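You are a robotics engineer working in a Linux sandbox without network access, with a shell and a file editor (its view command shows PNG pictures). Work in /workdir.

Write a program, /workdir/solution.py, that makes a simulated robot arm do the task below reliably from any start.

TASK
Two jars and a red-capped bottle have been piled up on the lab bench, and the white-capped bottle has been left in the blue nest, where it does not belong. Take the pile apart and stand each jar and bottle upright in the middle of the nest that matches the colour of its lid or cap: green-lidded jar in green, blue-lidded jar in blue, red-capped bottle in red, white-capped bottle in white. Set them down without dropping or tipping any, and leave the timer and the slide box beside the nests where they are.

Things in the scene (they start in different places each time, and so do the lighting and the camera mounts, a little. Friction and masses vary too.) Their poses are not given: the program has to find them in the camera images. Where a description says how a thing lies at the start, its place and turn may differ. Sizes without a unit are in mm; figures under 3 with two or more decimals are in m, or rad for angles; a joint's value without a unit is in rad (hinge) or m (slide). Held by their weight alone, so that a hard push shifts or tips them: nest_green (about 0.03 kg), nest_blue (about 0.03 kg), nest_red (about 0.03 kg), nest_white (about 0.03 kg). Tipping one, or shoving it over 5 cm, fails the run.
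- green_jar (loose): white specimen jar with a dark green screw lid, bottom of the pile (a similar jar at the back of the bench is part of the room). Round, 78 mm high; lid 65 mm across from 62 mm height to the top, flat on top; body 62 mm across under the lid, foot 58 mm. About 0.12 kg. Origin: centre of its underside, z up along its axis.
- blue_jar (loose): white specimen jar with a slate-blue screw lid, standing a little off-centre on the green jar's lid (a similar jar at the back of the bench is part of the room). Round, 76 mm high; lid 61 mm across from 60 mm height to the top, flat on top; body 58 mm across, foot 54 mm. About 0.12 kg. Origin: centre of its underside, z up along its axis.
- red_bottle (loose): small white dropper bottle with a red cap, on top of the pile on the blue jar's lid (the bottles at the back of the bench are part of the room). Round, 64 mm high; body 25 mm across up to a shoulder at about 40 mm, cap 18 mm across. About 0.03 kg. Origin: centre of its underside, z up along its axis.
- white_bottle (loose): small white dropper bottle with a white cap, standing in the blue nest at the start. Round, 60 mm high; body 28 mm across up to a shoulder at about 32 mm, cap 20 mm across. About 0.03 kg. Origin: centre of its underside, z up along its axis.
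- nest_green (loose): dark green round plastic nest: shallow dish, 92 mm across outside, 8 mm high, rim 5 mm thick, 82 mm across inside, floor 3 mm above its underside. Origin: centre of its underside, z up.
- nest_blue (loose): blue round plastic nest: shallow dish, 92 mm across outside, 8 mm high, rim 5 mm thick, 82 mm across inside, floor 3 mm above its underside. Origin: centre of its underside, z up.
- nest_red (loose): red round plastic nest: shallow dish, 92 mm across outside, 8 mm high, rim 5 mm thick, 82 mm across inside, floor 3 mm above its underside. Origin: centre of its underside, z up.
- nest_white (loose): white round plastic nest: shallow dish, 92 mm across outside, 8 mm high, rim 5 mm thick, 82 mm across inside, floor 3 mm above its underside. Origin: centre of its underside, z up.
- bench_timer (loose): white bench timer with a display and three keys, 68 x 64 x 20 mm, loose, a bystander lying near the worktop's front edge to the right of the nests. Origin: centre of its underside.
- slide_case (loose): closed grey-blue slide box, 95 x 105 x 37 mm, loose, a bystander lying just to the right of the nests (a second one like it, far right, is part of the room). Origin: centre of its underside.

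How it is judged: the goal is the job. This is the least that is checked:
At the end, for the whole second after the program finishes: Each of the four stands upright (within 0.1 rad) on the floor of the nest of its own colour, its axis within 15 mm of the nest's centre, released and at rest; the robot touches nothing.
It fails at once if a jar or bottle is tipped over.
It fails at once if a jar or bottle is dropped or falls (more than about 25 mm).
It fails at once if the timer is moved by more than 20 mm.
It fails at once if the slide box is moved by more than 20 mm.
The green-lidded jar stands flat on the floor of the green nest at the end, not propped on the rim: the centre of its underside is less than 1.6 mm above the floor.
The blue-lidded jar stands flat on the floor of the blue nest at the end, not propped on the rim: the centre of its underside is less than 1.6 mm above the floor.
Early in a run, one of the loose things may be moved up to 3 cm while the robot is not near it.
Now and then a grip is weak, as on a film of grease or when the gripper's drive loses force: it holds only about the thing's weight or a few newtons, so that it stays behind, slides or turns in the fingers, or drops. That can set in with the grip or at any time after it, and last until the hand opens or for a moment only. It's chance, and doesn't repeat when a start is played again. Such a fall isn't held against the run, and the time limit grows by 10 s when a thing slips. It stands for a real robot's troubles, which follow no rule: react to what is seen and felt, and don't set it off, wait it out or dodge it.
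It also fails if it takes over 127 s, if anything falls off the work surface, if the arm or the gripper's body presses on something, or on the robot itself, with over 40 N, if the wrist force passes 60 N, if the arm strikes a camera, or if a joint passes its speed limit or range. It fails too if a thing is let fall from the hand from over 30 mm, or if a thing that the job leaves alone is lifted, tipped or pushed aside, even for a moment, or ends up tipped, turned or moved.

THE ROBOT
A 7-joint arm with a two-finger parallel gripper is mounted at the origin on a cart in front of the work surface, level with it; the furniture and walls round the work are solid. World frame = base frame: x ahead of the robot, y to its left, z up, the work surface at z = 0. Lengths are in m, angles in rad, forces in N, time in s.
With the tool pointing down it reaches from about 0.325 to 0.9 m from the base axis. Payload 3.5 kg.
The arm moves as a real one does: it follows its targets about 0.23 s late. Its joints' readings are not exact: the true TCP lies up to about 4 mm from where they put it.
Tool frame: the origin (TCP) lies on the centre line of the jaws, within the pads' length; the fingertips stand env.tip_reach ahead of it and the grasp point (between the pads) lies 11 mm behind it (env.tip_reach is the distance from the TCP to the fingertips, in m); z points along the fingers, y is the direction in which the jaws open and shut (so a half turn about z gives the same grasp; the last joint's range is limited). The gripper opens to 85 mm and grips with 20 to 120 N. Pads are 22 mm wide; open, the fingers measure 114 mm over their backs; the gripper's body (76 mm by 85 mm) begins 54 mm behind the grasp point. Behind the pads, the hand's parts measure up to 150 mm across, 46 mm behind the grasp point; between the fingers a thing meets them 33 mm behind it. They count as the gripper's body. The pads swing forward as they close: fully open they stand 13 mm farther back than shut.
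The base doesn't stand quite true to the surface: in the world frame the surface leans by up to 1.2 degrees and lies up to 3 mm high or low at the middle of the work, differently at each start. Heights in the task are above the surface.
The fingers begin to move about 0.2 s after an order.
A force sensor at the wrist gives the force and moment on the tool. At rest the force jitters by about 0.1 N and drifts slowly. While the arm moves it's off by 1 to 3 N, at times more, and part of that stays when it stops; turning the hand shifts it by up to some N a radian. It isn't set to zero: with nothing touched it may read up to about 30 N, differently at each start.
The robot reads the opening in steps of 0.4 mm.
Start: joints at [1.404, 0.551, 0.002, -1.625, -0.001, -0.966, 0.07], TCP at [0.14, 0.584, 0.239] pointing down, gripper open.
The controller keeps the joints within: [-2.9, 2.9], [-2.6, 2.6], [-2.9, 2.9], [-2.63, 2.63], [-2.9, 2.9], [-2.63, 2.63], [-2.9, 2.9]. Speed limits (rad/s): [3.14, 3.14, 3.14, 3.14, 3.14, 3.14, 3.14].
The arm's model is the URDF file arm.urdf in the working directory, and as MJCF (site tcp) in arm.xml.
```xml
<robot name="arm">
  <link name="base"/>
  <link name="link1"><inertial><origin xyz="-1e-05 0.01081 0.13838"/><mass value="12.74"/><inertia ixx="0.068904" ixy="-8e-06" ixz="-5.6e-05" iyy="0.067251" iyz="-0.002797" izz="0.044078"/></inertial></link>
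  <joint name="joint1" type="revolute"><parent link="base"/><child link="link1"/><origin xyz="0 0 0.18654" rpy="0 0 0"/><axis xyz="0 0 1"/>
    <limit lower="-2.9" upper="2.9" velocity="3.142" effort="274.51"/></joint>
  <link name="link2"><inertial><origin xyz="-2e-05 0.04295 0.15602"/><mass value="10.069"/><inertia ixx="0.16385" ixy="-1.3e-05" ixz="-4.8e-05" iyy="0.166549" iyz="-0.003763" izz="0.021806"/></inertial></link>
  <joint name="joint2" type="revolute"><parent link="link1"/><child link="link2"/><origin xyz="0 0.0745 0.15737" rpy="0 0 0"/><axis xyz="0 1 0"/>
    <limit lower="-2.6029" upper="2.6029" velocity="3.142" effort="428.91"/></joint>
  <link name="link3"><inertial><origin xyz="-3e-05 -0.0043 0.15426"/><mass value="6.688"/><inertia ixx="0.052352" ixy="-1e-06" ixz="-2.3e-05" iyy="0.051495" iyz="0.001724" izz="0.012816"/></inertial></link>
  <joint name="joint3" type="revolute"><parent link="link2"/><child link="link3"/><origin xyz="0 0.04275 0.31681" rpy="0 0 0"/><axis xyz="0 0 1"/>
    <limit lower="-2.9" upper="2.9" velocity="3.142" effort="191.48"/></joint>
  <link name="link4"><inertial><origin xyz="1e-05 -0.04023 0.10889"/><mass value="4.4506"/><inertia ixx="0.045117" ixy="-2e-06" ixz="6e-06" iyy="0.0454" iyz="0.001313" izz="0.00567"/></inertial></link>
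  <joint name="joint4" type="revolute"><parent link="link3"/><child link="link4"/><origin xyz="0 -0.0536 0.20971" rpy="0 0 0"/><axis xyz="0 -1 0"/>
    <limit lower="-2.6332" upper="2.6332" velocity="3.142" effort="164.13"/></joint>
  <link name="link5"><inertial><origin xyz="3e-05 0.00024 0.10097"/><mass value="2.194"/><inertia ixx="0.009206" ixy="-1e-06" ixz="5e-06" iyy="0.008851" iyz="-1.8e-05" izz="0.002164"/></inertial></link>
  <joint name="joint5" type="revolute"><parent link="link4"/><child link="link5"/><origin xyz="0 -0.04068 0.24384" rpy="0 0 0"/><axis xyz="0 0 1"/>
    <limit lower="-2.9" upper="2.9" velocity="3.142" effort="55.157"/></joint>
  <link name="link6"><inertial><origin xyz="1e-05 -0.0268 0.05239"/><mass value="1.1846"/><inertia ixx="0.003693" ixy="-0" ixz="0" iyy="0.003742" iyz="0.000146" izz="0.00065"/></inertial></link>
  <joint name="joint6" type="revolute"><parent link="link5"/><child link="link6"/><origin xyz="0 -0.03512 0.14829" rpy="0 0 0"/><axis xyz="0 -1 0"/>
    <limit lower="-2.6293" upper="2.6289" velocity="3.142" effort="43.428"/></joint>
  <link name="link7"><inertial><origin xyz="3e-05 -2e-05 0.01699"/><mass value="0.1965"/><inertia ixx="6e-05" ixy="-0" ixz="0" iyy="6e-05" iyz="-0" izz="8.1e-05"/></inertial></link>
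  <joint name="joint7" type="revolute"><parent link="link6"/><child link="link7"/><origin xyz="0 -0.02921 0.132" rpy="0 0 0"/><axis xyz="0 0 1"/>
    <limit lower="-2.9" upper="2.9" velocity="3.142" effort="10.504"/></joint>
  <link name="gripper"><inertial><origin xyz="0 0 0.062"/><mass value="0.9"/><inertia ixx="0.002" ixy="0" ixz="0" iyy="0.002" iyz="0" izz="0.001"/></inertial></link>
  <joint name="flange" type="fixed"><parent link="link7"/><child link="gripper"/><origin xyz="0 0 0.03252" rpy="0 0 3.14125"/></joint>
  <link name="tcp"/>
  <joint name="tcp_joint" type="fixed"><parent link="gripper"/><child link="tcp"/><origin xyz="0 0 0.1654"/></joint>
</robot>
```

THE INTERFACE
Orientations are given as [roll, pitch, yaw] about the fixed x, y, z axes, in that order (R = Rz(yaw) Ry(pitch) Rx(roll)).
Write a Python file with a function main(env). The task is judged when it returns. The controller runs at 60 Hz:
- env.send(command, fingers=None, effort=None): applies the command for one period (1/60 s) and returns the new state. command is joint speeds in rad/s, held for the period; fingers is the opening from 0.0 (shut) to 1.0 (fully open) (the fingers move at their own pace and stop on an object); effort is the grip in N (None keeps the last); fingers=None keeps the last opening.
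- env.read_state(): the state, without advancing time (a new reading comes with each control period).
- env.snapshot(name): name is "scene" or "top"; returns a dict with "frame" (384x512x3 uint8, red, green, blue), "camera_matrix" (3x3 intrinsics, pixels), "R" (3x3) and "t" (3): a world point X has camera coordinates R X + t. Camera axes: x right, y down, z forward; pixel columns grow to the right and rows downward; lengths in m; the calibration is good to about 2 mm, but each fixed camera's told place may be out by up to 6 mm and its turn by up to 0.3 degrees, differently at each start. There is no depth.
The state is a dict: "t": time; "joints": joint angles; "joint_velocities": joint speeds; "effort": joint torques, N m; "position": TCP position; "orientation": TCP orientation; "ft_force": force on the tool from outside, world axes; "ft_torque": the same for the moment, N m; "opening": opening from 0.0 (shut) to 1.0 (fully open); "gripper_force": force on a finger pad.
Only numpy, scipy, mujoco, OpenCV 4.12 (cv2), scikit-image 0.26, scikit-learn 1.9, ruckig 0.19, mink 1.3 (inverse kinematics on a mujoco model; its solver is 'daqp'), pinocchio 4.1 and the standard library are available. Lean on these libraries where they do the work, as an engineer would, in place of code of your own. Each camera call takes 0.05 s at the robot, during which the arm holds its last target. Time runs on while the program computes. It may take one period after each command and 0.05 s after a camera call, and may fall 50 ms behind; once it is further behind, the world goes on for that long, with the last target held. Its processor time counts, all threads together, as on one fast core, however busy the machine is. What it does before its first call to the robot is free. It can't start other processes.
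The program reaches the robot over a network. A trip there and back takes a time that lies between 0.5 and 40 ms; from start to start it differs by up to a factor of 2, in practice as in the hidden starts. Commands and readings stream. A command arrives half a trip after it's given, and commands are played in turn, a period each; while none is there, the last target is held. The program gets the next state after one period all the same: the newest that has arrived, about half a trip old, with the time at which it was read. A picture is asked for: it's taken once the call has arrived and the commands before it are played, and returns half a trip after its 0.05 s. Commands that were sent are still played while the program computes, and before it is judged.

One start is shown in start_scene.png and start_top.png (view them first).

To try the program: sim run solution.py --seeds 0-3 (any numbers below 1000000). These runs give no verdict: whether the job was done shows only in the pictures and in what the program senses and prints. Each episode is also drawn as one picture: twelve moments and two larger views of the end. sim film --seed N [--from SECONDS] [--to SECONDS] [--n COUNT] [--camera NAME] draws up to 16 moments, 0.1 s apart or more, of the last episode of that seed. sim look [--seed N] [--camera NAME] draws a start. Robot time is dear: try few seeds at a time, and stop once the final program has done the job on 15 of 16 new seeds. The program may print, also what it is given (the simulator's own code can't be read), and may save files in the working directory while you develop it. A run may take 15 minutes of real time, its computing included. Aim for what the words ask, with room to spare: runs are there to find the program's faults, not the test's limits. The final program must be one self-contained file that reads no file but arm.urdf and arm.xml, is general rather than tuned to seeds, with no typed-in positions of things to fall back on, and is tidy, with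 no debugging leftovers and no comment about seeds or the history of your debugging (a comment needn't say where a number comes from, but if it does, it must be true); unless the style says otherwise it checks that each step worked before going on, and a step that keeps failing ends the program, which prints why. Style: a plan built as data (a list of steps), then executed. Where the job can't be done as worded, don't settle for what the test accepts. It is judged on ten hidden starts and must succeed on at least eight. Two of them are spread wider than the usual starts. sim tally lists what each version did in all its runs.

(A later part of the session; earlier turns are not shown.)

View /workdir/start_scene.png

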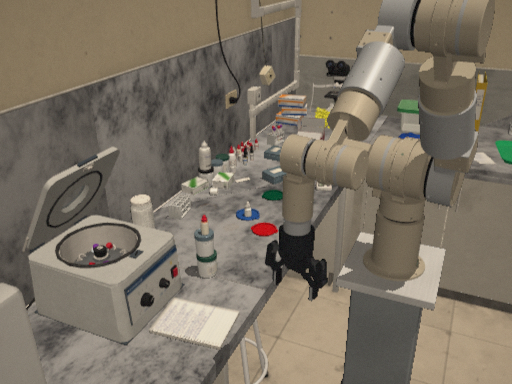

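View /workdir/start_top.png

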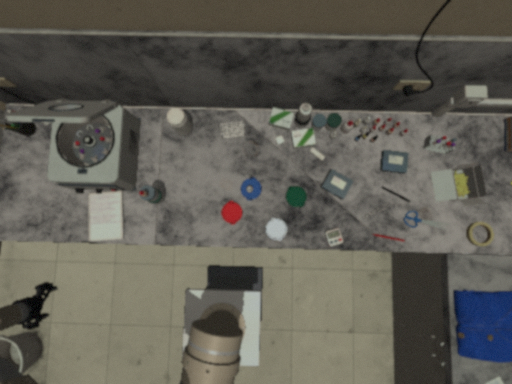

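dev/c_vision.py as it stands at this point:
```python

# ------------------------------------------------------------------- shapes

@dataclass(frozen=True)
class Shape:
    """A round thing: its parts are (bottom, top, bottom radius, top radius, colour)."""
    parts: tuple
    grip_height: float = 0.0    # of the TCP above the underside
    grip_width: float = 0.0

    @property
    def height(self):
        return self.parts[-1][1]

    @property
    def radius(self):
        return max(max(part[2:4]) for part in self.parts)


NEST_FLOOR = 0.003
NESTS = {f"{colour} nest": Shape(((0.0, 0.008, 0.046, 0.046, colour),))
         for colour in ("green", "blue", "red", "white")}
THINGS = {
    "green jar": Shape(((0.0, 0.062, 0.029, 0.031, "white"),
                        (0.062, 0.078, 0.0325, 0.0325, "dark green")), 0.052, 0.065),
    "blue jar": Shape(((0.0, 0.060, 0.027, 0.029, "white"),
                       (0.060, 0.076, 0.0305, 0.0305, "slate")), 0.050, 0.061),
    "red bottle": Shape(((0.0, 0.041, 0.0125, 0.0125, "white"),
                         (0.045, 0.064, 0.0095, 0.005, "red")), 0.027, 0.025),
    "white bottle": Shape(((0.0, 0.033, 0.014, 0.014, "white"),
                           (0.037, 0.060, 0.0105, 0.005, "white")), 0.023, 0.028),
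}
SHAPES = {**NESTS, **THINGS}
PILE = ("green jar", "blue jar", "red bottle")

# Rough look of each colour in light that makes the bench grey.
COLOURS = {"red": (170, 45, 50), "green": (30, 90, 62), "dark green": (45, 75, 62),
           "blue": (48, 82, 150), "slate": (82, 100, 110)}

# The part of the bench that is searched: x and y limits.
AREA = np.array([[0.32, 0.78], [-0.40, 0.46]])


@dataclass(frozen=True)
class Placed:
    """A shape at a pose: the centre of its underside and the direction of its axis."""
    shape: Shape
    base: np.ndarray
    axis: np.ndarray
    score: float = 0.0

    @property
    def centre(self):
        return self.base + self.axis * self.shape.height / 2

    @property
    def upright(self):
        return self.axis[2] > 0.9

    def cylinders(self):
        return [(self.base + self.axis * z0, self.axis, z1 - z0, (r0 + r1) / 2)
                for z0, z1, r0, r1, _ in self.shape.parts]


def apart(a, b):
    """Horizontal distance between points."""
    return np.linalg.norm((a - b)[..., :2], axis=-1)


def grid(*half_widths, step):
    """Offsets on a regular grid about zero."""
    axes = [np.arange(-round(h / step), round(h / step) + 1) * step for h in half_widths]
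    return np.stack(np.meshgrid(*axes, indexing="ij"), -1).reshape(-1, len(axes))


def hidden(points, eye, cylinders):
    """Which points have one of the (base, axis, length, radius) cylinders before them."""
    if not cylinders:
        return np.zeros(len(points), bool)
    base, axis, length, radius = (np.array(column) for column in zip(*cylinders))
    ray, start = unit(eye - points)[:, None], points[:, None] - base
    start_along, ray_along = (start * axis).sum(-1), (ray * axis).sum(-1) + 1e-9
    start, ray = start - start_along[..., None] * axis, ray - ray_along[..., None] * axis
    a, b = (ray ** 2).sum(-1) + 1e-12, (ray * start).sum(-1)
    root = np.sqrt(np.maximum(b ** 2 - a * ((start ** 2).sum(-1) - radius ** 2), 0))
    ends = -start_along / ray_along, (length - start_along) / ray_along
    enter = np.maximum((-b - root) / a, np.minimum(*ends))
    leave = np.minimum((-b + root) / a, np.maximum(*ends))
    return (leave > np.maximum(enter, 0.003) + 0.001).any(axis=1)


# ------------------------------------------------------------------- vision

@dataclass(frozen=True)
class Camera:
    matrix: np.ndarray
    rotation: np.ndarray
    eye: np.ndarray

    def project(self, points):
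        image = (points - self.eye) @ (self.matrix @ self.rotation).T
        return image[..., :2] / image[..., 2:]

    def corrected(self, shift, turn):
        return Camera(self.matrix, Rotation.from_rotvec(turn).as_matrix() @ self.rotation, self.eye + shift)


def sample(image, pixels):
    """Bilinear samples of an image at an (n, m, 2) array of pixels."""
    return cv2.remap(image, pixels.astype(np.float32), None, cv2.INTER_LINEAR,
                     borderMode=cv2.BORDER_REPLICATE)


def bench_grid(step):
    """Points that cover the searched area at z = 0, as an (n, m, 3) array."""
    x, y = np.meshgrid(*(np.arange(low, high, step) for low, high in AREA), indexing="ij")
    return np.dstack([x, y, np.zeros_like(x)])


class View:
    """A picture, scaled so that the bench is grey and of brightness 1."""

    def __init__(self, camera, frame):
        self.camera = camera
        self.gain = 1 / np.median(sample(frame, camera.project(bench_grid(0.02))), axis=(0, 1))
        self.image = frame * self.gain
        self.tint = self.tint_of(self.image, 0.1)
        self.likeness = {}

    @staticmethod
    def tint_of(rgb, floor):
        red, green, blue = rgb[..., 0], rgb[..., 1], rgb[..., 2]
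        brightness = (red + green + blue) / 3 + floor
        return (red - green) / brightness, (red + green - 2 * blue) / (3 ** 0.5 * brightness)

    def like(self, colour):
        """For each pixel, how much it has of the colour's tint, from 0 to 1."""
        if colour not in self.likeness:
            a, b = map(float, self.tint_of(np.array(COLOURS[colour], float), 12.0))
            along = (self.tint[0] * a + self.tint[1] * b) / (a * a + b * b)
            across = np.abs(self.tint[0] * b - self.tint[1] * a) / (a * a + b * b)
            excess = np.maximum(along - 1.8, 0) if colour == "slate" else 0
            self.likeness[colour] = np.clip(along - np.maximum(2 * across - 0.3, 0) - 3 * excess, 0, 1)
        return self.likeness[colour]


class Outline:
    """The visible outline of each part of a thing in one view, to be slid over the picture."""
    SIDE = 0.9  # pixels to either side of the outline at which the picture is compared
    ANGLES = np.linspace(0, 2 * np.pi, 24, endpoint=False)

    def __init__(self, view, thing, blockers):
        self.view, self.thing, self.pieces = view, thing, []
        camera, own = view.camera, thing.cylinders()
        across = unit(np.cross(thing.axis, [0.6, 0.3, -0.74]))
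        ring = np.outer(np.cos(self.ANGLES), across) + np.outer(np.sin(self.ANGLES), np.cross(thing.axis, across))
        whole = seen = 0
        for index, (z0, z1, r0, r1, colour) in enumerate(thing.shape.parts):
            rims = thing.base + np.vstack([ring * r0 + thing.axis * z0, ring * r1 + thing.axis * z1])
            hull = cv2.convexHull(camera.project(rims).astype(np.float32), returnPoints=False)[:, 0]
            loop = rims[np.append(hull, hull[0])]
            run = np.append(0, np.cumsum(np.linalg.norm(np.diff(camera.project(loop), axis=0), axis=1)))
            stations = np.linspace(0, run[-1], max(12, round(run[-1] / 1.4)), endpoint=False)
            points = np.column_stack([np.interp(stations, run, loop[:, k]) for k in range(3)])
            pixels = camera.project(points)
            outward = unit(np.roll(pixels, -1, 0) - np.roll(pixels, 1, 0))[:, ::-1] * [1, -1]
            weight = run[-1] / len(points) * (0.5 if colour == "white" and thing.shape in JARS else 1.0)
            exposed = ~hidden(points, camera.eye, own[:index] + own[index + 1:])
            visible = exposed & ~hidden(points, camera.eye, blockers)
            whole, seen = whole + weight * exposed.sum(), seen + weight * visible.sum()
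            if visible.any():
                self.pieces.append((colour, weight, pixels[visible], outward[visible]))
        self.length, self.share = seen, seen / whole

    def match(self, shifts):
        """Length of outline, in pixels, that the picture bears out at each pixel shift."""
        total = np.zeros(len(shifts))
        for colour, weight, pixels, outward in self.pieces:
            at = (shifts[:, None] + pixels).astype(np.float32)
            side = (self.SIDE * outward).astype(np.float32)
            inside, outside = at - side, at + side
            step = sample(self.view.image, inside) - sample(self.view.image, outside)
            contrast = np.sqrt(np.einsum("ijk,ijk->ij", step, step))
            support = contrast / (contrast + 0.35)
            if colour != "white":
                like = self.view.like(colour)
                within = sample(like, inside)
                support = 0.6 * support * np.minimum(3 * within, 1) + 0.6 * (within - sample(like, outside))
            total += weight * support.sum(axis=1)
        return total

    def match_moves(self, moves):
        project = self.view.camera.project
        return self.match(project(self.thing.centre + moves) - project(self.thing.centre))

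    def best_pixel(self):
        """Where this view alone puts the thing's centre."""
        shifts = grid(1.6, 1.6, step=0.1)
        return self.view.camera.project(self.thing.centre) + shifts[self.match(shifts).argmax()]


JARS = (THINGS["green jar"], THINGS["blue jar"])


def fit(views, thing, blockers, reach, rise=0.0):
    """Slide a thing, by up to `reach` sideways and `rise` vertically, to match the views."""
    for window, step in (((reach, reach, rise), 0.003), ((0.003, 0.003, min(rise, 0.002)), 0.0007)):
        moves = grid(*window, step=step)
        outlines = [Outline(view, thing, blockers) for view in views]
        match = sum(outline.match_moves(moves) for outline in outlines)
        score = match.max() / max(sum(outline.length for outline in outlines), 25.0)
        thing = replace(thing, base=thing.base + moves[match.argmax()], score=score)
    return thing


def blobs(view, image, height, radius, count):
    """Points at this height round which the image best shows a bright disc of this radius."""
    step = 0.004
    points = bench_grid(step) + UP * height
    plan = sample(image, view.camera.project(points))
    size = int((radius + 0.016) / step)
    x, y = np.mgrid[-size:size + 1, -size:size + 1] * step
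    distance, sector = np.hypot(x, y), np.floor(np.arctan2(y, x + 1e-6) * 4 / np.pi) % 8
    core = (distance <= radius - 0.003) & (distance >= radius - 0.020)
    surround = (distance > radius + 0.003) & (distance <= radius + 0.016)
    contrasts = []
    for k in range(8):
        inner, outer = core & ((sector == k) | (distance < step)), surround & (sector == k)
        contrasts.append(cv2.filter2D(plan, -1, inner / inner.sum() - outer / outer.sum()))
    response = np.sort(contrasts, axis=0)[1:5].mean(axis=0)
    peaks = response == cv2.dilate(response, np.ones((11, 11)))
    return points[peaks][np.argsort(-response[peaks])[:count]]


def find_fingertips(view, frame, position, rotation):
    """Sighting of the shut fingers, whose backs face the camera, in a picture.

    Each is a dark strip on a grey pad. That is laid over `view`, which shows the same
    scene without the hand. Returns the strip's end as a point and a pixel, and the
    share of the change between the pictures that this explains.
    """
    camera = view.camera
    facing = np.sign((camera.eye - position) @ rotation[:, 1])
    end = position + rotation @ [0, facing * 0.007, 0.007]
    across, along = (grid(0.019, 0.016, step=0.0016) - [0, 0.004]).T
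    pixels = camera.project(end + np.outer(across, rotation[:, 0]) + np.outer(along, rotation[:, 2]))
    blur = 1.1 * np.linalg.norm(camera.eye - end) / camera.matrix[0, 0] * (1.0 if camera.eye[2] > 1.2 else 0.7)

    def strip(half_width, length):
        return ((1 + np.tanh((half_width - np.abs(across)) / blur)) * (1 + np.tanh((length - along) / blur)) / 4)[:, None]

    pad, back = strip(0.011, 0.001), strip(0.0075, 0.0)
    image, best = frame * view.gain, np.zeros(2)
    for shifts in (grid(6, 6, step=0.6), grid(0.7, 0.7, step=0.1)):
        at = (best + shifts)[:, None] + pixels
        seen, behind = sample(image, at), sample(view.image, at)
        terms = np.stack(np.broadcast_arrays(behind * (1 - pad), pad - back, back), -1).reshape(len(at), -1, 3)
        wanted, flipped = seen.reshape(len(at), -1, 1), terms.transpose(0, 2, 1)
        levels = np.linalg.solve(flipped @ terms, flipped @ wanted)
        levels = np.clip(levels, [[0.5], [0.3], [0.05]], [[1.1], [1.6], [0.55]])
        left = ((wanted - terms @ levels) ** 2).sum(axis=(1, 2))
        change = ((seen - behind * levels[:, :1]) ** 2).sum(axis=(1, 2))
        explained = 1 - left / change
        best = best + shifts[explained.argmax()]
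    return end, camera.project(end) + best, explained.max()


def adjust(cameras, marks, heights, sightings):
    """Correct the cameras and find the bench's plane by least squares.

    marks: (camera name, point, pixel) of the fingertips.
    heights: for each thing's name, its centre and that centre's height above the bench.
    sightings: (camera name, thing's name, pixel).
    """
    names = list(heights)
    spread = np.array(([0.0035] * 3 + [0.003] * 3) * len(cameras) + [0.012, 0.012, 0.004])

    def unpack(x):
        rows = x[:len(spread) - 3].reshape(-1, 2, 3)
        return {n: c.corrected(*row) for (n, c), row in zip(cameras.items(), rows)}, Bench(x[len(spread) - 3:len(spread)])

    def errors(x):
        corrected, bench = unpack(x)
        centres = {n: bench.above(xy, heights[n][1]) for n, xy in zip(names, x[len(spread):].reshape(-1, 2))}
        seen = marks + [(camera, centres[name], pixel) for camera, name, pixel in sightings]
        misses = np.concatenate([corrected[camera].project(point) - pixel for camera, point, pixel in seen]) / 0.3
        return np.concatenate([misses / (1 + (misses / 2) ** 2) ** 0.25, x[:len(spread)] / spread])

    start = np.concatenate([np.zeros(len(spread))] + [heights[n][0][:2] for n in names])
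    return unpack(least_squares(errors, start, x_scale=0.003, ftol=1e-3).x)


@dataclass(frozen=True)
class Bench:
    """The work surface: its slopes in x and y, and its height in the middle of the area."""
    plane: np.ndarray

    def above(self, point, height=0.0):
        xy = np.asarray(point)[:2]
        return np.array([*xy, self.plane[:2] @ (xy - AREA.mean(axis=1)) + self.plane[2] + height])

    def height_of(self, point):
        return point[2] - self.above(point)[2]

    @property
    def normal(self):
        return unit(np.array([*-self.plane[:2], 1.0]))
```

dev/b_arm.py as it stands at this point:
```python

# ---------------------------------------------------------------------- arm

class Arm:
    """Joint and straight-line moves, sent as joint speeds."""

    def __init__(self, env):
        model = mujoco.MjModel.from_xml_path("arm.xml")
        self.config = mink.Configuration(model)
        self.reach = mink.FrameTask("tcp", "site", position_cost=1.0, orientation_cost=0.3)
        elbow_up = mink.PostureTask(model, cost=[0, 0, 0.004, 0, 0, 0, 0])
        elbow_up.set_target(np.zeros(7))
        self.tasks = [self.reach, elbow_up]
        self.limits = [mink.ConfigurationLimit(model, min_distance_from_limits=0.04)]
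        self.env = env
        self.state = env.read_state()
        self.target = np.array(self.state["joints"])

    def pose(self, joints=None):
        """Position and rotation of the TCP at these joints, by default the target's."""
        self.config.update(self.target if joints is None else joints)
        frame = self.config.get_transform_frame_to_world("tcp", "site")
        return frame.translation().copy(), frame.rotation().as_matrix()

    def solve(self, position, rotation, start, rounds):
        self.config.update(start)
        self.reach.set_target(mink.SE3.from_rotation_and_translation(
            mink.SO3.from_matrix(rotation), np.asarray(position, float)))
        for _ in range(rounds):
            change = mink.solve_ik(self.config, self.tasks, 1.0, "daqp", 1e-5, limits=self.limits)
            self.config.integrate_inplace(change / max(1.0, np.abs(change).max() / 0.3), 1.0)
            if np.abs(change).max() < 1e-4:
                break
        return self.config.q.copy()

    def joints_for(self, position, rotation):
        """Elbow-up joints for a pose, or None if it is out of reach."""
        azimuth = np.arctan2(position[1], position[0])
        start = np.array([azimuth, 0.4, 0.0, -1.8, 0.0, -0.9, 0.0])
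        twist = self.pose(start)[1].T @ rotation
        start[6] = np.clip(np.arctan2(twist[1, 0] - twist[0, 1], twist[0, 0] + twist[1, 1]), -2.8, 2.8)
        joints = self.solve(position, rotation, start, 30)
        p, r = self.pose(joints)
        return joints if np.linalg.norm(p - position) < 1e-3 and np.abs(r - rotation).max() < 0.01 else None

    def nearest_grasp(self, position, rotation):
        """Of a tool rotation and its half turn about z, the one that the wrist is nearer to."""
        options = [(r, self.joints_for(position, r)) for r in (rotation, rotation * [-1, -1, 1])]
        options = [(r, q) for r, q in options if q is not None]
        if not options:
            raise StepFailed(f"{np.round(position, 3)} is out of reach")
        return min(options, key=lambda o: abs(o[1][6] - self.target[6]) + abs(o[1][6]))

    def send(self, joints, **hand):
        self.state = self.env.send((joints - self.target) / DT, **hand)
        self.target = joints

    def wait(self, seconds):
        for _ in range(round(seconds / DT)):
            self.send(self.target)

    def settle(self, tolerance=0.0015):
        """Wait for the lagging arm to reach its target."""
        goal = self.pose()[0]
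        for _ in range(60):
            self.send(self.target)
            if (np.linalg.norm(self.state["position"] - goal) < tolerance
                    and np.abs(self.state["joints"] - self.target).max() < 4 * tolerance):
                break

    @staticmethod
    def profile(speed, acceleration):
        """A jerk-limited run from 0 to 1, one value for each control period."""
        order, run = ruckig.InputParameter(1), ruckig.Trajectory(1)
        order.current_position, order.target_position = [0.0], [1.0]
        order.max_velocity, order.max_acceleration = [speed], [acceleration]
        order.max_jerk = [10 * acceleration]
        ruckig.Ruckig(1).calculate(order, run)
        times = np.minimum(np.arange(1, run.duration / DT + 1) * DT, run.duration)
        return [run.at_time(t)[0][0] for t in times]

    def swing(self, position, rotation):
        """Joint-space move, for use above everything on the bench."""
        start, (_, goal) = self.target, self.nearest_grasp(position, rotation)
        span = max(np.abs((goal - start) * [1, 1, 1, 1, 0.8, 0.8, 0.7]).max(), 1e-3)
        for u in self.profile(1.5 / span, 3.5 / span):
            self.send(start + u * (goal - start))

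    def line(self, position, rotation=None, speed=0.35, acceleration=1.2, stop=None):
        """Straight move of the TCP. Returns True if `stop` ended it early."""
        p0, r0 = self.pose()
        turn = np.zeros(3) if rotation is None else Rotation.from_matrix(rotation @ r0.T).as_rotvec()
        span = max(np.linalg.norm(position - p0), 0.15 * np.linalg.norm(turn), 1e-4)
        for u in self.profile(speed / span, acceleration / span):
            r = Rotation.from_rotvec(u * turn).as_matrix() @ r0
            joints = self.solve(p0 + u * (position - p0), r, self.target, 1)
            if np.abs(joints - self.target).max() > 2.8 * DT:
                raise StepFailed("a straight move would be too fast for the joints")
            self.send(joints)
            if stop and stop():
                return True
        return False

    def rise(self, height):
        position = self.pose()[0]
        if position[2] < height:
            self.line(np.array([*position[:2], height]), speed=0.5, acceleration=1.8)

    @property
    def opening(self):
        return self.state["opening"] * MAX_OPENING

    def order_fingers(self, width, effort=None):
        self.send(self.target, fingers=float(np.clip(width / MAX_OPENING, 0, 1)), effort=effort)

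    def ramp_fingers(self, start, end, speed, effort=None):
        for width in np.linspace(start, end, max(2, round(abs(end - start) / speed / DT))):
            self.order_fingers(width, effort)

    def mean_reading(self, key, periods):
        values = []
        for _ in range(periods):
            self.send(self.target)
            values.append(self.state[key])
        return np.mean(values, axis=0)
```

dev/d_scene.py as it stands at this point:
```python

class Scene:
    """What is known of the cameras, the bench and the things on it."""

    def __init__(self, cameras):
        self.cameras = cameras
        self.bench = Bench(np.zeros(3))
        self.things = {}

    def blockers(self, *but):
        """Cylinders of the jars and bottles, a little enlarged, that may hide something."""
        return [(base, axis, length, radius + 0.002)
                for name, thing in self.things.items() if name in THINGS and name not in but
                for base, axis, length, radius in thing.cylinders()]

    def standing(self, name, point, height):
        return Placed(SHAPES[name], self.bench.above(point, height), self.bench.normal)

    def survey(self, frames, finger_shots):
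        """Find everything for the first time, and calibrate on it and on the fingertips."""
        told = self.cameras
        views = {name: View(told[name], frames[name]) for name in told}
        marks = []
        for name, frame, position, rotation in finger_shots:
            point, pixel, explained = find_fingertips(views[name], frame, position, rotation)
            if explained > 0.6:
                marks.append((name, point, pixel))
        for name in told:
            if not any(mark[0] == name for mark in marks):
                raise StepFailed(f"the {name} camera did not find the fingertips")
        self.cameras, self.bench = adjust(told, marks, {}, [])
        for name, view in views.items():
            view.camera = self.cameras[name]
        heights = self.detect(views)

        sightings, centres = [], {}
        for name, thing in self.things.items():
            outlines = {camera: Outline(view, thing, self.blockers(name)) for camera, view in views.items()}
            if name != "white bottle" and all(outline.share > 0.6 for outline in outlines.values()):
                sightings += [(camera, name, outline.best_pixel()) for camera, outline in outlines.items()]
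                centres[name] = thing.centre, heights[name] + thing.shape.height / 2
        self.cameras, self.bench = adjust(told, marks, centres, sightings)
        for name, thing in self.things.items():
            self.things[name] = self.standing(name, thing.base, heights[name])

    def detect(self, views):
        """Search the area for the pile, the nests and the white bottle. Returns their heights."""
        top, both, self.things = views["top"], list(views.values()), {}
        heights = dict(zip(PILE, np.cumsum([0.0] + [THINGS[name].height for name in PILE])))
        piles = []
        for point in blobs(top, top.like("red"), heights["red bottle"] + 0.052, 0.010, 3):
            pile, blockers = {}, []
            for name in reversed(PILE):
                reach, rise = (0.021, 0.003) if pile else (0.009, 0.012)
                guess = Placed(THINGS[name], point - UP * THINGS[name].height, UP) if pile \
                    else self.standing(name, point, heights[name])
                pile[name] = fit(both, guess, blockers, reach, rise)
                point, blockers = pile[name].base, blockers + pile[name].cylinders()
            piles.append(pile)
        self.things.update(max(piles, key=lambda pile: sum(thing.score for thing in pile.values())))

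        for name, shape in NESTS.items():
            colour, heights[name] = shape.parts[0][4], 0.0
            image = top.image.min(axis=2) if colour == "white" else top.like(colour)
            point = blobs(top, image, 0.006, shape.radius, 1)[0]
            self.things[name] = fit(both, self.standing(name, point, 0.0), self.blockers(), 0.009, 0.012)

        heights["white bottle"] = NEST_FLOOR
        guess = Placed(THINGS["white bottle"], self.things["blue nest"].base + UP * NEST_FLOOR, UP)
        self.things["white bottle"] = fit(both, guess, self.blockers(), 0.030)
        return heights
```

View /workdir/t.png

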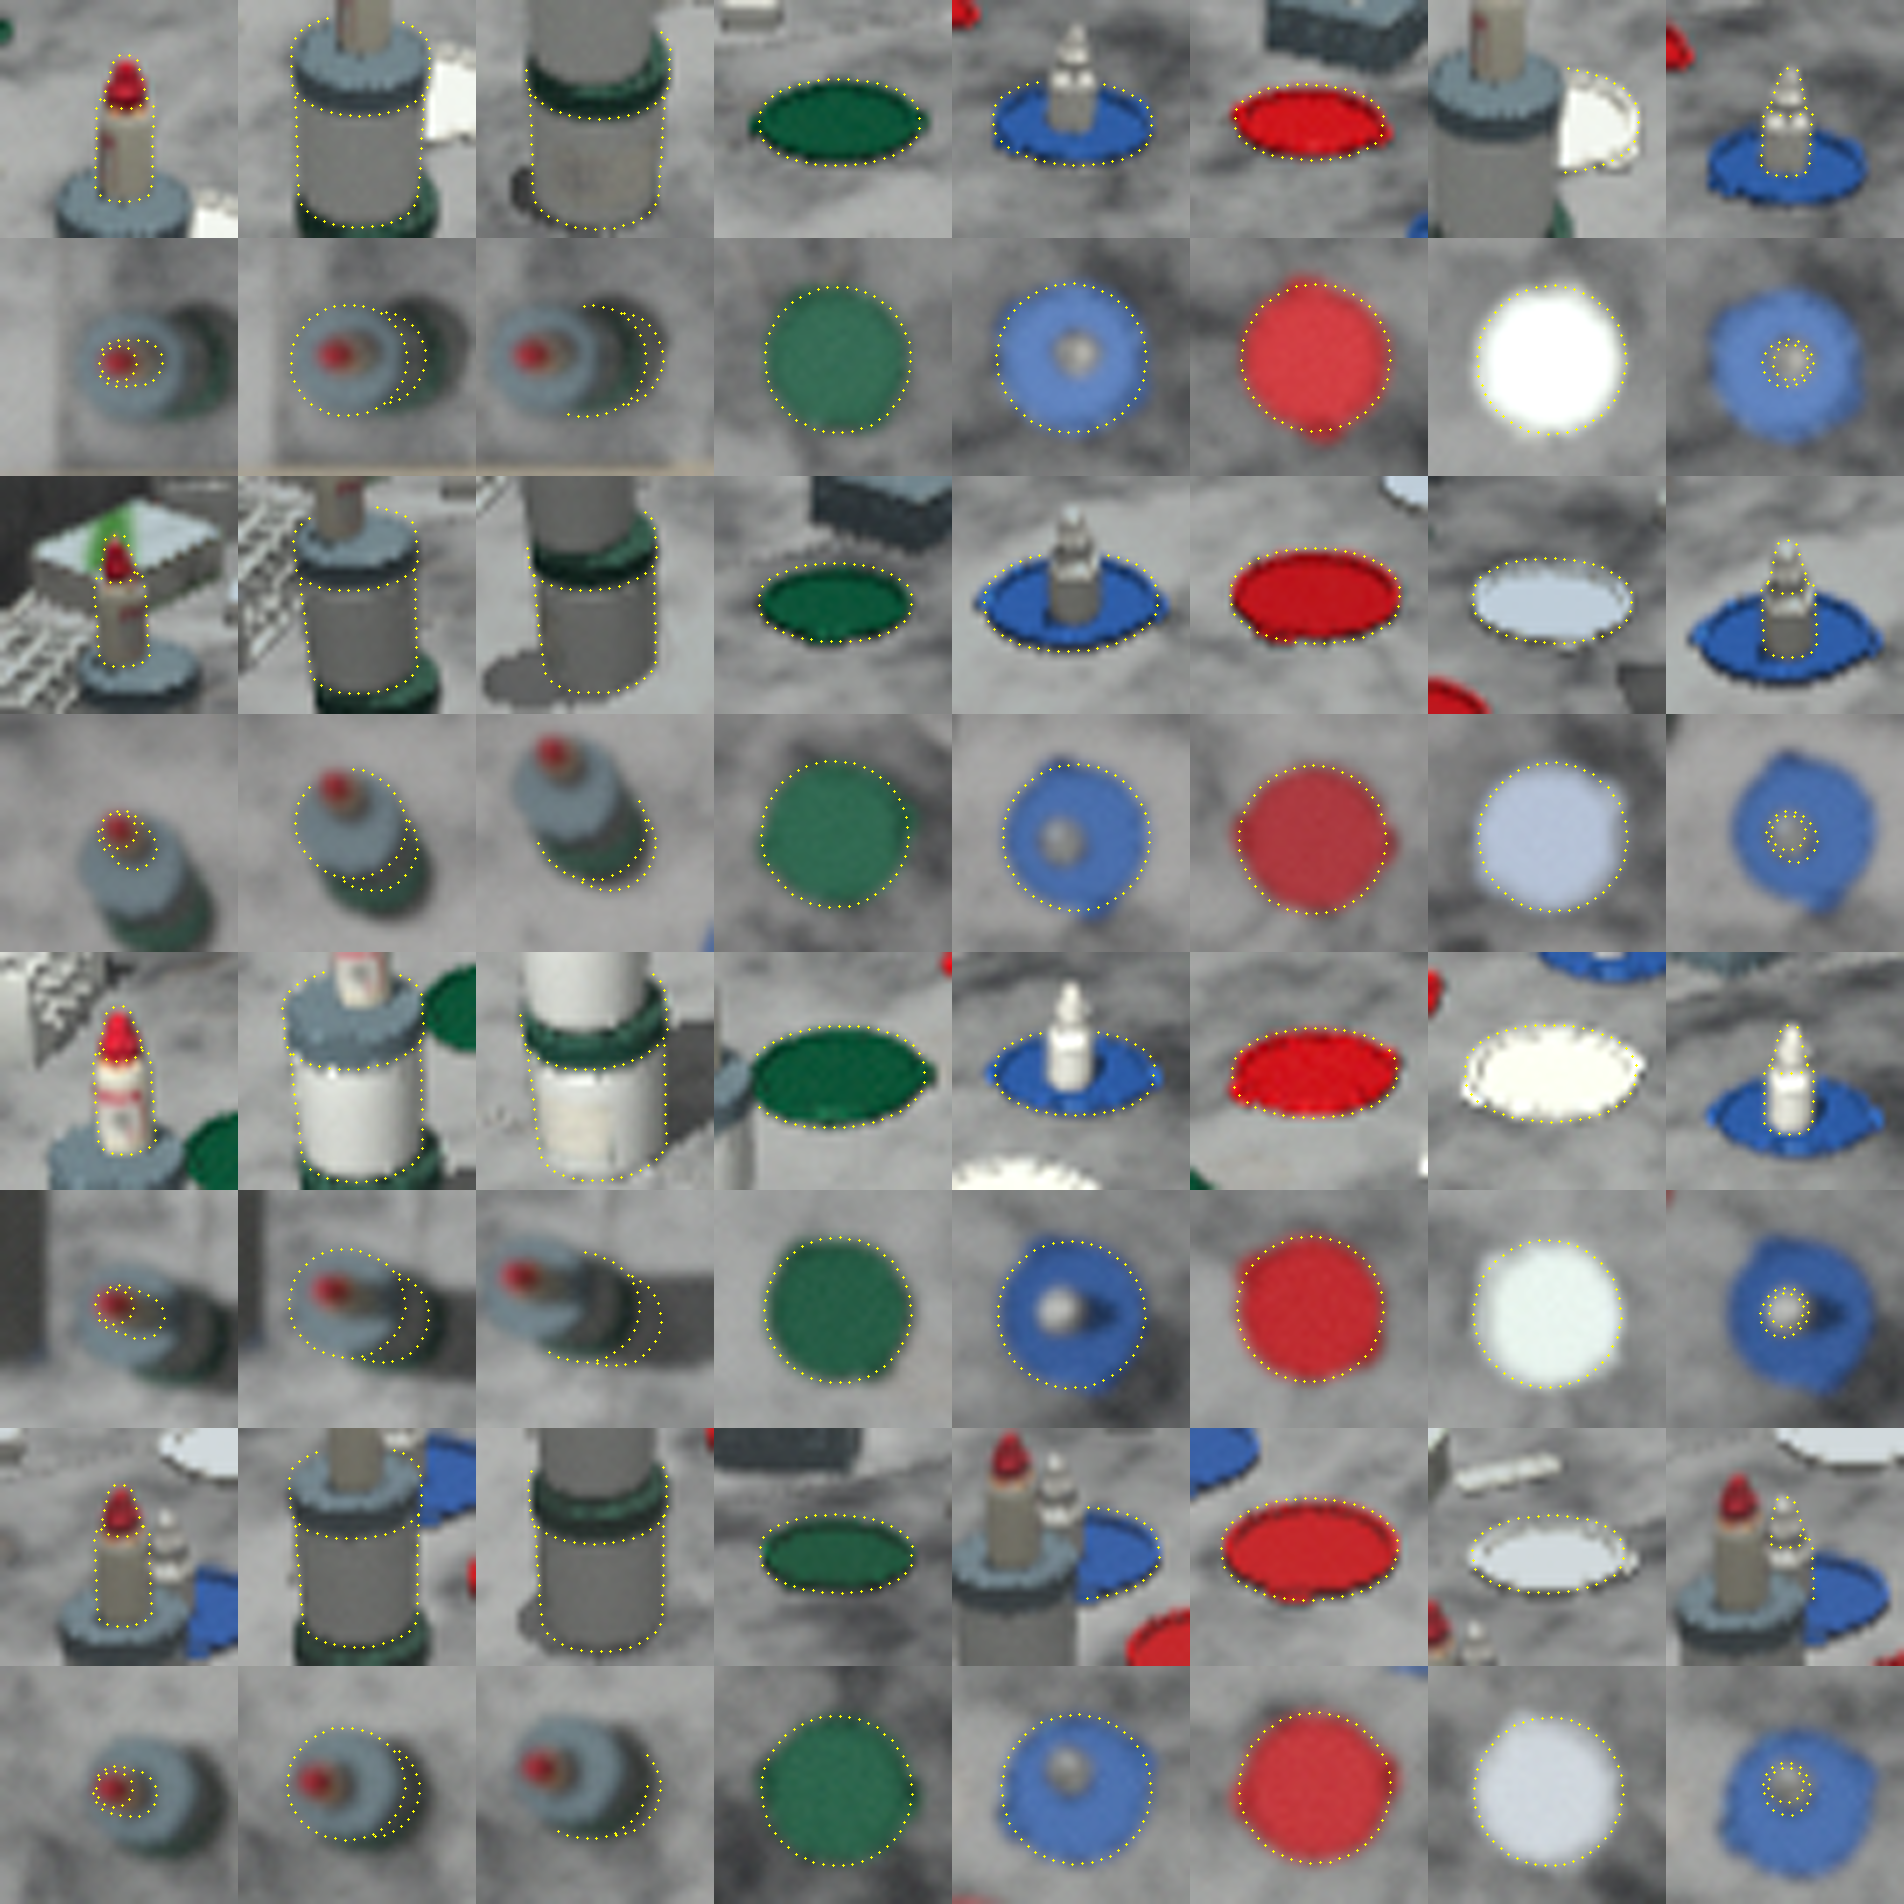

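```bash
cd /workdir; python3 - <<'E'
import re
p='dev/c_vision.py'; s=open(p).read()
s=s.replace("AREA = np.array([[0.32, 0.78], [-0.40, 0.46]])","AREA = np.array([[0.32, 0.80], [-0.48, 0.42]])")
s=s.replace('''def bench_grid(step):''','''def bench_grid(step, border=0.0):''').replace("np.arange(low, high, step) for","np.arange(low - border, high + border, step) for")
s=s.replace('''    step = 0.004
    points = bench_grid(step) + UP * height
    plan = sample(image, view.camera.project(points))
    size = int((radius + 0.016) / step)
''','''    step = 0.004
    size = int((radius + 0.016) / step)
    points = bench_grid(step, size * step) + UP * height
    plan = sample(image, view.camera.project(points))
''').replace('''    response = np.sort(contrasts, axis=0)[1:5].mean(axis=0)
''','''    inside = np.s_[size:-size, size:-size]
    points, response = points[inside], np.sort(contrasts, axis=0)[1:5].mean(axis=0)[inside]
''').replace("grid(1.6, 1.6, step=0.1)","grid(1.2, 1.2, step=0.12)").replace("grid(6, 6, step=0.6), grid(0.7, 0.7, step=0.1)","grid(6, 6, step=0.75), grid(0.6, 0.6, step=0.12)")
open(p,'w').write(s)
p='dev/b_arm.py'; s=open(p).read()
s=s.replace("+ abs(o[1][6]))","+ 0.3 * abs(o[1][6]))")
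open(p,'w').write(s)
E
cat >> dev/d_scene.py <<'E'
    def track(self, views):
        """Bring every pose up to date."""
        for name in (*reversed(PILE), "white bottle", *NESTS):
            thing = self.things[name]
            near = fit(views, thing, self.blockers(name), 0.006)
            far = fit(views, thing, self.blockers(name), 0.036)
            self.things[name] = far if far.score > 1.15 * near.score else near

E
cat > dev/e_job.py <<'E'

# ---------------------------------------------------------------------- job

LOOKOUT = np.array([0.17, -0.39, 0.29])    # where the hand hides nothing from either camera
# Poses above the pile's height at which the fingertips are shown: camera, TCP, tilt outwards.
SHOWINGS = (("scene", (0.42, 0.42, 0.28), 0.0), ("scene", (0.33, 0.28, 0.28), 0.0),
            ("scene", (0.40, 0.05, 0.28), 0.0), ("top", (0.64, 0.16, 0.31), 1.25),
            ("top", (0.66, -0.06, 0.31), 1.25), ("top", (0.60, -0.28, 0.31), 1.25))
GRIP_FORCE = 25.0
CARRY_HEIGHT = 0.048
HOME = {name: f"{name.split()[0]} nest" for name in THINGS}


class Job:
    def __init__(self, env):
        self.env, self.arm = env, Arm(env)
        self.scene, self.finger_shots = None, []

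    def picture(self, camera, count=2):
        return np.mean([self.env.snapshot(camera)["frame"] for _ in range(count)], axis=0, dtype=np.float32)

    def show_fingertips(self):
        arm, cameras = self.arm, {}
        for name in ("scene", "top"):
            shot = self.env.snapshot(name)
            cameras[name] = Camera(shot["camera_matrix"], shot["R"], -shot["R"].T @ shot["t"])
        self.scene, self.finger_shots = Scene(cameras), []
        arm.order_fingers(0.0, GRIP_FORCE)
        arm.rise(0.28)
        for name, position, tilt in SHOWINGS:
            position = np.array(position)
            fingers = np.sin(tilt) * unit(position * [1, 1, 0]) - np.cos(tilt) * UP
            arm.swing(position, tool_frame(fingers, cameras[name].eye - position))
            arm.settle(0.002)
            before = arm.mean_reading("joints", 3)
            frame = self.picture(name)
            self.finger_shots.append((name, frame, *arm.pose((before + arm.mean_reading("joints", 3)) / 2)))

    def stand_back(self):
        self.arm.rise(self.clear_height())
        self.arm.order_fingers(MAX_OPENING)
        self.arm.swing(LOOKOUT, tool_frame(-UP, heading(0.0)))
        self.arm.settle(0.01)
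        return {name: self.picture(name) for name in self.scene.cameras}

    def survey(self):
        self.frames = self.stand_back()
        self.scene.survey(self.frames, self.finger_shots)
        self.scene.track([View(self.scene.cameras[n], f) for n, f in self.frames.items()])

    def look(self):
        self.frames = self.stand_back()
        self.scene.track([View(self.scene.cameras[n], f) for n, f in self.frames.items()])

    def clear_height(self):
        return max([0.10] + [t.base[2] + t.shape.height for t in self.scene.things.values()]) + 0.05

    def best_yaw(self, name, position):
        def merit(yaw):
            gap = 0.015
            for other in THINGS:
                thing = self.scene.things[other]
                if other != name and thing.base[2] + thing.shape.height > position[2] + 0.015:
                    gap = min(gap, min(apart(thing.base, position + s * heading(yaw)) for s in (-0.04, 0, 0.04)) - 0.042 - thing.shape.radius)
            return gap - 0.003 * abs(yaw)
        return tool_frame(-UP, heading(max(np.linspace(-1.5, 1.5, 21), key=merit)))

    def reach(self, name):
        arm, thing = self.arm, self.scene.things[name]
        grip = thing.base + thing.axis * thing.shape.grip_height
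        arm.order_fingers(thing.shape.grip_width + 0.032)
        arm.swing(np.array([*grip[:2], self.clear_height()]), self.best_yaw(name, grip))
        above = grip + UP * (thing.shape.height - thing.shape.grip_height + 0.02)
        arm.line(above)
        arm.settle()
        arm.line(grip, speed=0.10, acceleration=0.5)
        arm.settle()

    def grip(self, name):
        arm, width = self.arm, THINGS[name].grip_width
        self.f0 = arm.mean_reading("ft_force", 5)
        arm.ramp_fingers(arm.opening, width - 0.006, 0.06, GRIP_FORCE)
        arm.order_fingers(0.0)
        arm.wait(0.5)
        self.width = arm.opening
        if abs(arm.opening - width) > 0.005:
            raise StepFailed(f"the fingers closed to {arm.opening * 1000:.0f} mm")

    def lost(self):
        return self.arm.opening < self.width - 0.003

    def lift(self, name):
        arm = self.arm
        arm.line(arm.pose()[0] + UP * 0.04, speed=0.12, acceleration=0.5)
        arm.settle(0.003)
        if self.lost():
            raise StepFailed("slipped")

    def carry(self, name):
        arm, things, shape = self.arm, self.scene.things, THINGS[name]
        start = arm.pose()[0]
        goal = things[HOME[name]].base + UP * (CARRY_HEIGHT + shape.grip_height)
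        rotation = arm.nearest_grasp(goal, self.best_yaw(name, goal - UP * CARRY_HEIGHT))[0]
        track = np.linspace(start, goal, 30)
        level, last = max(start[2], goal[2]), 0
        for other in THINGS:
            near = np.flatnonzero(apart(track, things[other].base) < things[other].shape.radius + 0.085)
            if other != name and len(near):
                level = max(level, things[other].base[2] + THINGS[other].height + 0.025 + shape.grip_height)
                last = max(last, near[-1])
        points = [np.array([*track[i][:2], level]) for i in (0, last)] + [goal]
        for point, turn in zip(points, (None, rotation if last > 20 else None, rotation)):
            if np.linalg.norm(point - arm.pose()[0]) > 0.002 and arm.line(point, turn, 0.3, 0.9, self.lost):
                raise StepFailed("slipped")
        arm.settle(0.002)

    def set_down(self, name):
        arm, nest = self.arm, self.scene.things[HOME[name]]
        rest = nest.base + UP * (NEST_FLOOR + THINGS[name].grip_height)
        zero = arm.mean_reading("ft_force", 5)[2]

        def touched():
            return arm.state["ft_force"][2] - zero > 2.5

        hit = arm.line(rest + UP * 0.005, None, 0.03, 0.3, touched) or arm.line(rest - UP * 0.009, None, 0.010, 0.3, touched)
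        position, rotation = arm.pose()
        position[2] = arm.state["position"][2] + 0.0002
        arm.send(arm.solve(position, rotation, arm.target, 2))
        print(name, "hit", hit, "dz %.1f" % (1000 * (position[2] - rest[2])))
        self.scene.things[name] = self.scene.standing(name, position, NEST_FLOOR)

    def release(self, name):
        arm = self.arm
        wide = min(self.width + 0.026, MAX_OPENING)
        arm.wait(0.1)
        arm.ramp_fingers(arm.opening - 0.002, wide, 0.07)
        arm.wait(0.3)
        arm.line(arm.pose()[0] + UP * 0.05, speed=0.15, acceleration=0.8)


def main(env):
    job = Job(env)
    job.show_fingertips()
    job.survey()
    for name in ("red bottle", "white bottle", "blue jar", "green jar"):
        for step in (job.reach, job.grip, job.lift, job.carry, job.set_down, job.release):
            step(name)
        job.look()
E
cat > dev/z_log.py <<'E'

import pickle
_main=main
def main(env):
    L={'st':[],'ev':[],'looks':[],'pics':[]}
    class E:
        tip_reach=env.tip_reach
        def read_state(s): return env.read_state()
        def snapshot(s,n): return env.snapshot(n)
        def send(s,c,**k):
            r=env.send(c,**k); L['st'].append(r); return r
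    J=[]
    def wrap(n):
        f=getattr(Job,n)
        def g(self,*a):
            J[:]=[self]; t=self.arm.state['t']; L['ev'].append((t,n,a))
            was=dict(self.scene.things) if self.scene else {}
            try: return f(self,*a)
            finally:
              if n in('look','survey'):
                T=self.scene.things; L['looks'].append((self.frames,{k:(v.base,v.axis,v.score) for k,v in T.items()}))
                print('%.1f %s:'%(self.arm.state['t'],n),' '.join('%s %.2f%s'%(k[0]+k.split()[1][0],v.score,(str(((v.base-was[k].base)*1000).round(1).tolist()) if k in was and np.linalg.norm(v.base-was[k].base)>.0012 else '')+('' if v.upright else 'LYING')) for k,v in T.items()))
        setattr(Job,n,g)
    for n in 'show_fingertips survey look reach grip lift carry set_down release'.split(): wrap(n)
    try: _main(E())
    except StepFailed as e:
        print('FAILED',L['ev'][-1],e); J[0].arm.wait(1.5); J[0].arm.order_fingers(.085); J[0].arm.wait(.6); J[0].look()
    finally:
        j=J[0]; T=j.scene.things
        print('off',{k:round(1000*float(apart(T[k].base,T[HOME[k]].base)),1) for k in THINGS if k in T})
        L['cams']={n:(c.matrix,c.rotation,c.eye) for n,c in j.scene.cameras.items()}; L['plane']=j.scene.bench.plane; L['shots']=j.finger_shots
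        f='data/r_%05d.pkl'%(abs(L['st'][0]['ft_force'][0])*3000%100000); print(f); pickle.dump(L,open(f,'wb'))
E
cat > mk.sh <<'E'
cd /workdir; cat dev/a_head.py dev/b_arm.py dev/c_vision.py dev/d_scene.py dev/e_job.py > solution.py; cat solution.py dev/z_log.py > trial.py
E
sh mk.sh; sim run trial.py --seeds 0-3
```

```text
seed 0: ran (68.35 s, 1.18 s of it while the program computed)
  peaks (forces smoothed over 0.04 s; joint_speed as a share of its limit): {'wrist_N': 14.59, 'joint_speed': 0.59}
  printed:
    11.4 survey: rb 0.50 bj 0.44 gj 0.46 gn 0.60 bn 0.62 rn 0.73 wn 0.69 wb 0.54
    red bottle hit True dz 0.8
    26.9 look: rb 0.51[-1.4, 0.7, 0.0] bj 0.46 gj 0.47 gn 0.60 bn 0.62 rn 0.73 wn 0.69 wb 0.54
    white bottle hit True dz -0.5
    40.3 look: rb 0.51 bj 0.46 gj 0.46 gn 0.60 bn 0.63 rn 0.74 wn 0.69 wb 0.61[0.0, -3.0, 0.0]
    blue jar hit True dz 0.7
    53.6 look: rb 0.51 bj 0.51[-0.7, 1.4, 0.0] gj 0.51 gn 0.61 bn 0.61 rn 0.73 wn 0.69 wb 0.61
    green jar hit True dz 1.2
    66.5 look: rb 0.51 bj 0.50 gj 0.48[2.3, -0.7, 0.0] gn 0.57 bn 0.60 rn 0.73 wn 0.69 wb 0.61[0.0, 1.4, 0.0]
    off {'green jar': 2.4, 'blue jar': 2.5, 'red bottle': 2.0, 'white bottle': 1.6}
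    data/r_08760.pkl
seed 1: ran (70.66 s, 0.97 s of it while the program computed)
  peaks (forces smoothed over 0.04 s; joint_speed as a share of its limit): {'wrist_N': 14.82, 'joint_speed': 0.59}
  printed:
    11.3 survey: rb 0.52 bj 0.49 gj 0.55 gn 0.73 bn 0.68 rn 0.78 wn 0.68 wb 0.54
    red bottle hit True dz -0.2
    27.3 look: rb 0.52[-0.7, 1.4, 0.0] bj 0.51 gj 0.57 gn 0.73 bn 0.68 rn 0.78 wn 0.68 wb 0.54
    white bottle hit True dz -1.3
    40.7 look: rb 0.53 bj 0.51 gj 0.57 gn 0.73 bn 0.68 rn 0.77 wn 0.69 wb 0.58[-5.1, 8.8, 0.0]
    blue jar hit True dz 1.7
    55.2 look: rb 0.54 bj 0.63 gj 0.63[-1.4, 0.7, 0.0] gn 0.73 bn 0.67[0.7, -2.3, 0.0] rn 0.78 wn 0.69 wb 0.58
    green jar hit True dz 3.1
    69.0 look: rb 0.55 bj 0.62 gj 0.47[1.6, -6.0, 0.0] gn 0.69 bn 0.65 rn 0.79 wn 0.69 wb 0.58
    off {'green jar': 6.2, 'blue jar': 3.3, 'red bottle': 1.6, 'white bottle': 10.5}
    data/r_02018.pkl
seed 2: ran (69.38 s, 0.73 s of it while the program computed)
  peaks (forces smoothed over 0.04 s; joint_speed as a share of its limit): {'wrist_N': 14.0, 'joint_speed': 0.59}
  printed:
    11.4 survey: rb 0.59 bj 0.55 gj 0.56 gn 0.73 bn 0.66 rn 0.82 wn 0.65 wb 0.66
    red bottle hit True dz 3.8
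    26.4 look: rb 0.57[1.6, -0.9, 0.0] bj 0.57 gj 0.56 gn 0.73 bn 0.66 rn 0.82 wn 0.65 wb 0.66
    white bottle hit True dz -0.5
    40.1 look: rb 0.57 bj 0.56 gj 0.56 gn 0.73 bn 0.67 rn 0.82 wn 0.65 wb 0.54[3.0, -0.7, 0.0]
    blue jar hit True dz 3.7
    54.4 look: rb 0.57 bj 0.61[0.7, -2.3, 0.0] gj 0.61 gn 0.73 bn 0.59[1.4, -1.6, 0.0] rn 0.82 wn 0.64 wb 0.54[-2.1, -0.7, 0.0]
    green jar hit True dz 2.6
    67.8 look: rb 0.57 bj 0.61 gj 0.57[1.4, 0.7, 0.0] gn 0.68 bn 0.59 rn 0.82 wn 0.65 wb 0.54[2.1, 0.7, 0.0]
    off {'green jar': 1.0, 'blue jar': 1.0, 'red bottle': 1.0, 'white bottle': 3.1}
    data/r_01508.pkl
seed 3: ran (82.9 s, 0.78 s of it while the program computed)
  peaks (forces smoothed over 0.04 s; joint_speed as a share of its limit): {'wrist_N': 11.42, 'joint_speed': 0.59}
  printed:
    15.2 survey: rb 0.57 bj 0.52 gj 0.56 gn 0.67 bn 0.62 rn 0.76 wn 0.64 wb 0.54
    red bottle hit True dz 6.5
    32.8 look: rb 0.55[3.0, -6.7, 0.0] bj 0.53 gj 0.56 gn 0.67 bn 0.62 rn 0.75 wn 0.64 wb 0.54
    white bottle hit True dz 8.6
    48.7 look: rb 0.55 bj 0.53 gj 0.56 gn 0.67 bn 0.63 rn 0.75 wn 0.65 wb 0.60[4.4, -1.4, 0.0]
    blue jar hit True dz 5.5
    64.6 look: rb 0.55 bj 0.55[1.6, -6.7, 0.0] gj 0.58[-1.4, 1.6, 0.0] gn 0.67 bn 0.60 rn 0.75 wn 0.65[-0.7, -1.6, 0.0] wb 0.59[-1.6, 2.3, 0.0]
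    green jar hit True dz 6.2
    81.3 look: rb 0.55 bj 0.55 gj 0.49[3.7, -8.8, 0.0] gn 0.66[1.4, -0.7, 0.0] bn 0.59 rn 0.75 wn 0.65 wb 0.59
    off {'green jar': 8.4, 'blue jar': 6.2, 'red bottle': 6.4, 'white bottle': 4.7}
    data/r_07136.pkl
seed 0 drawn, picture: /workdir/pics/film_21_0.png
seed 1 drawn, picture: /workdir/pics/film_21_1.png
seed 2 drawn, picture: /workdir/pics/film_21_2.png
seed 3 drawn, picture: /workdir/pics/film_21_3.png
4 run
```

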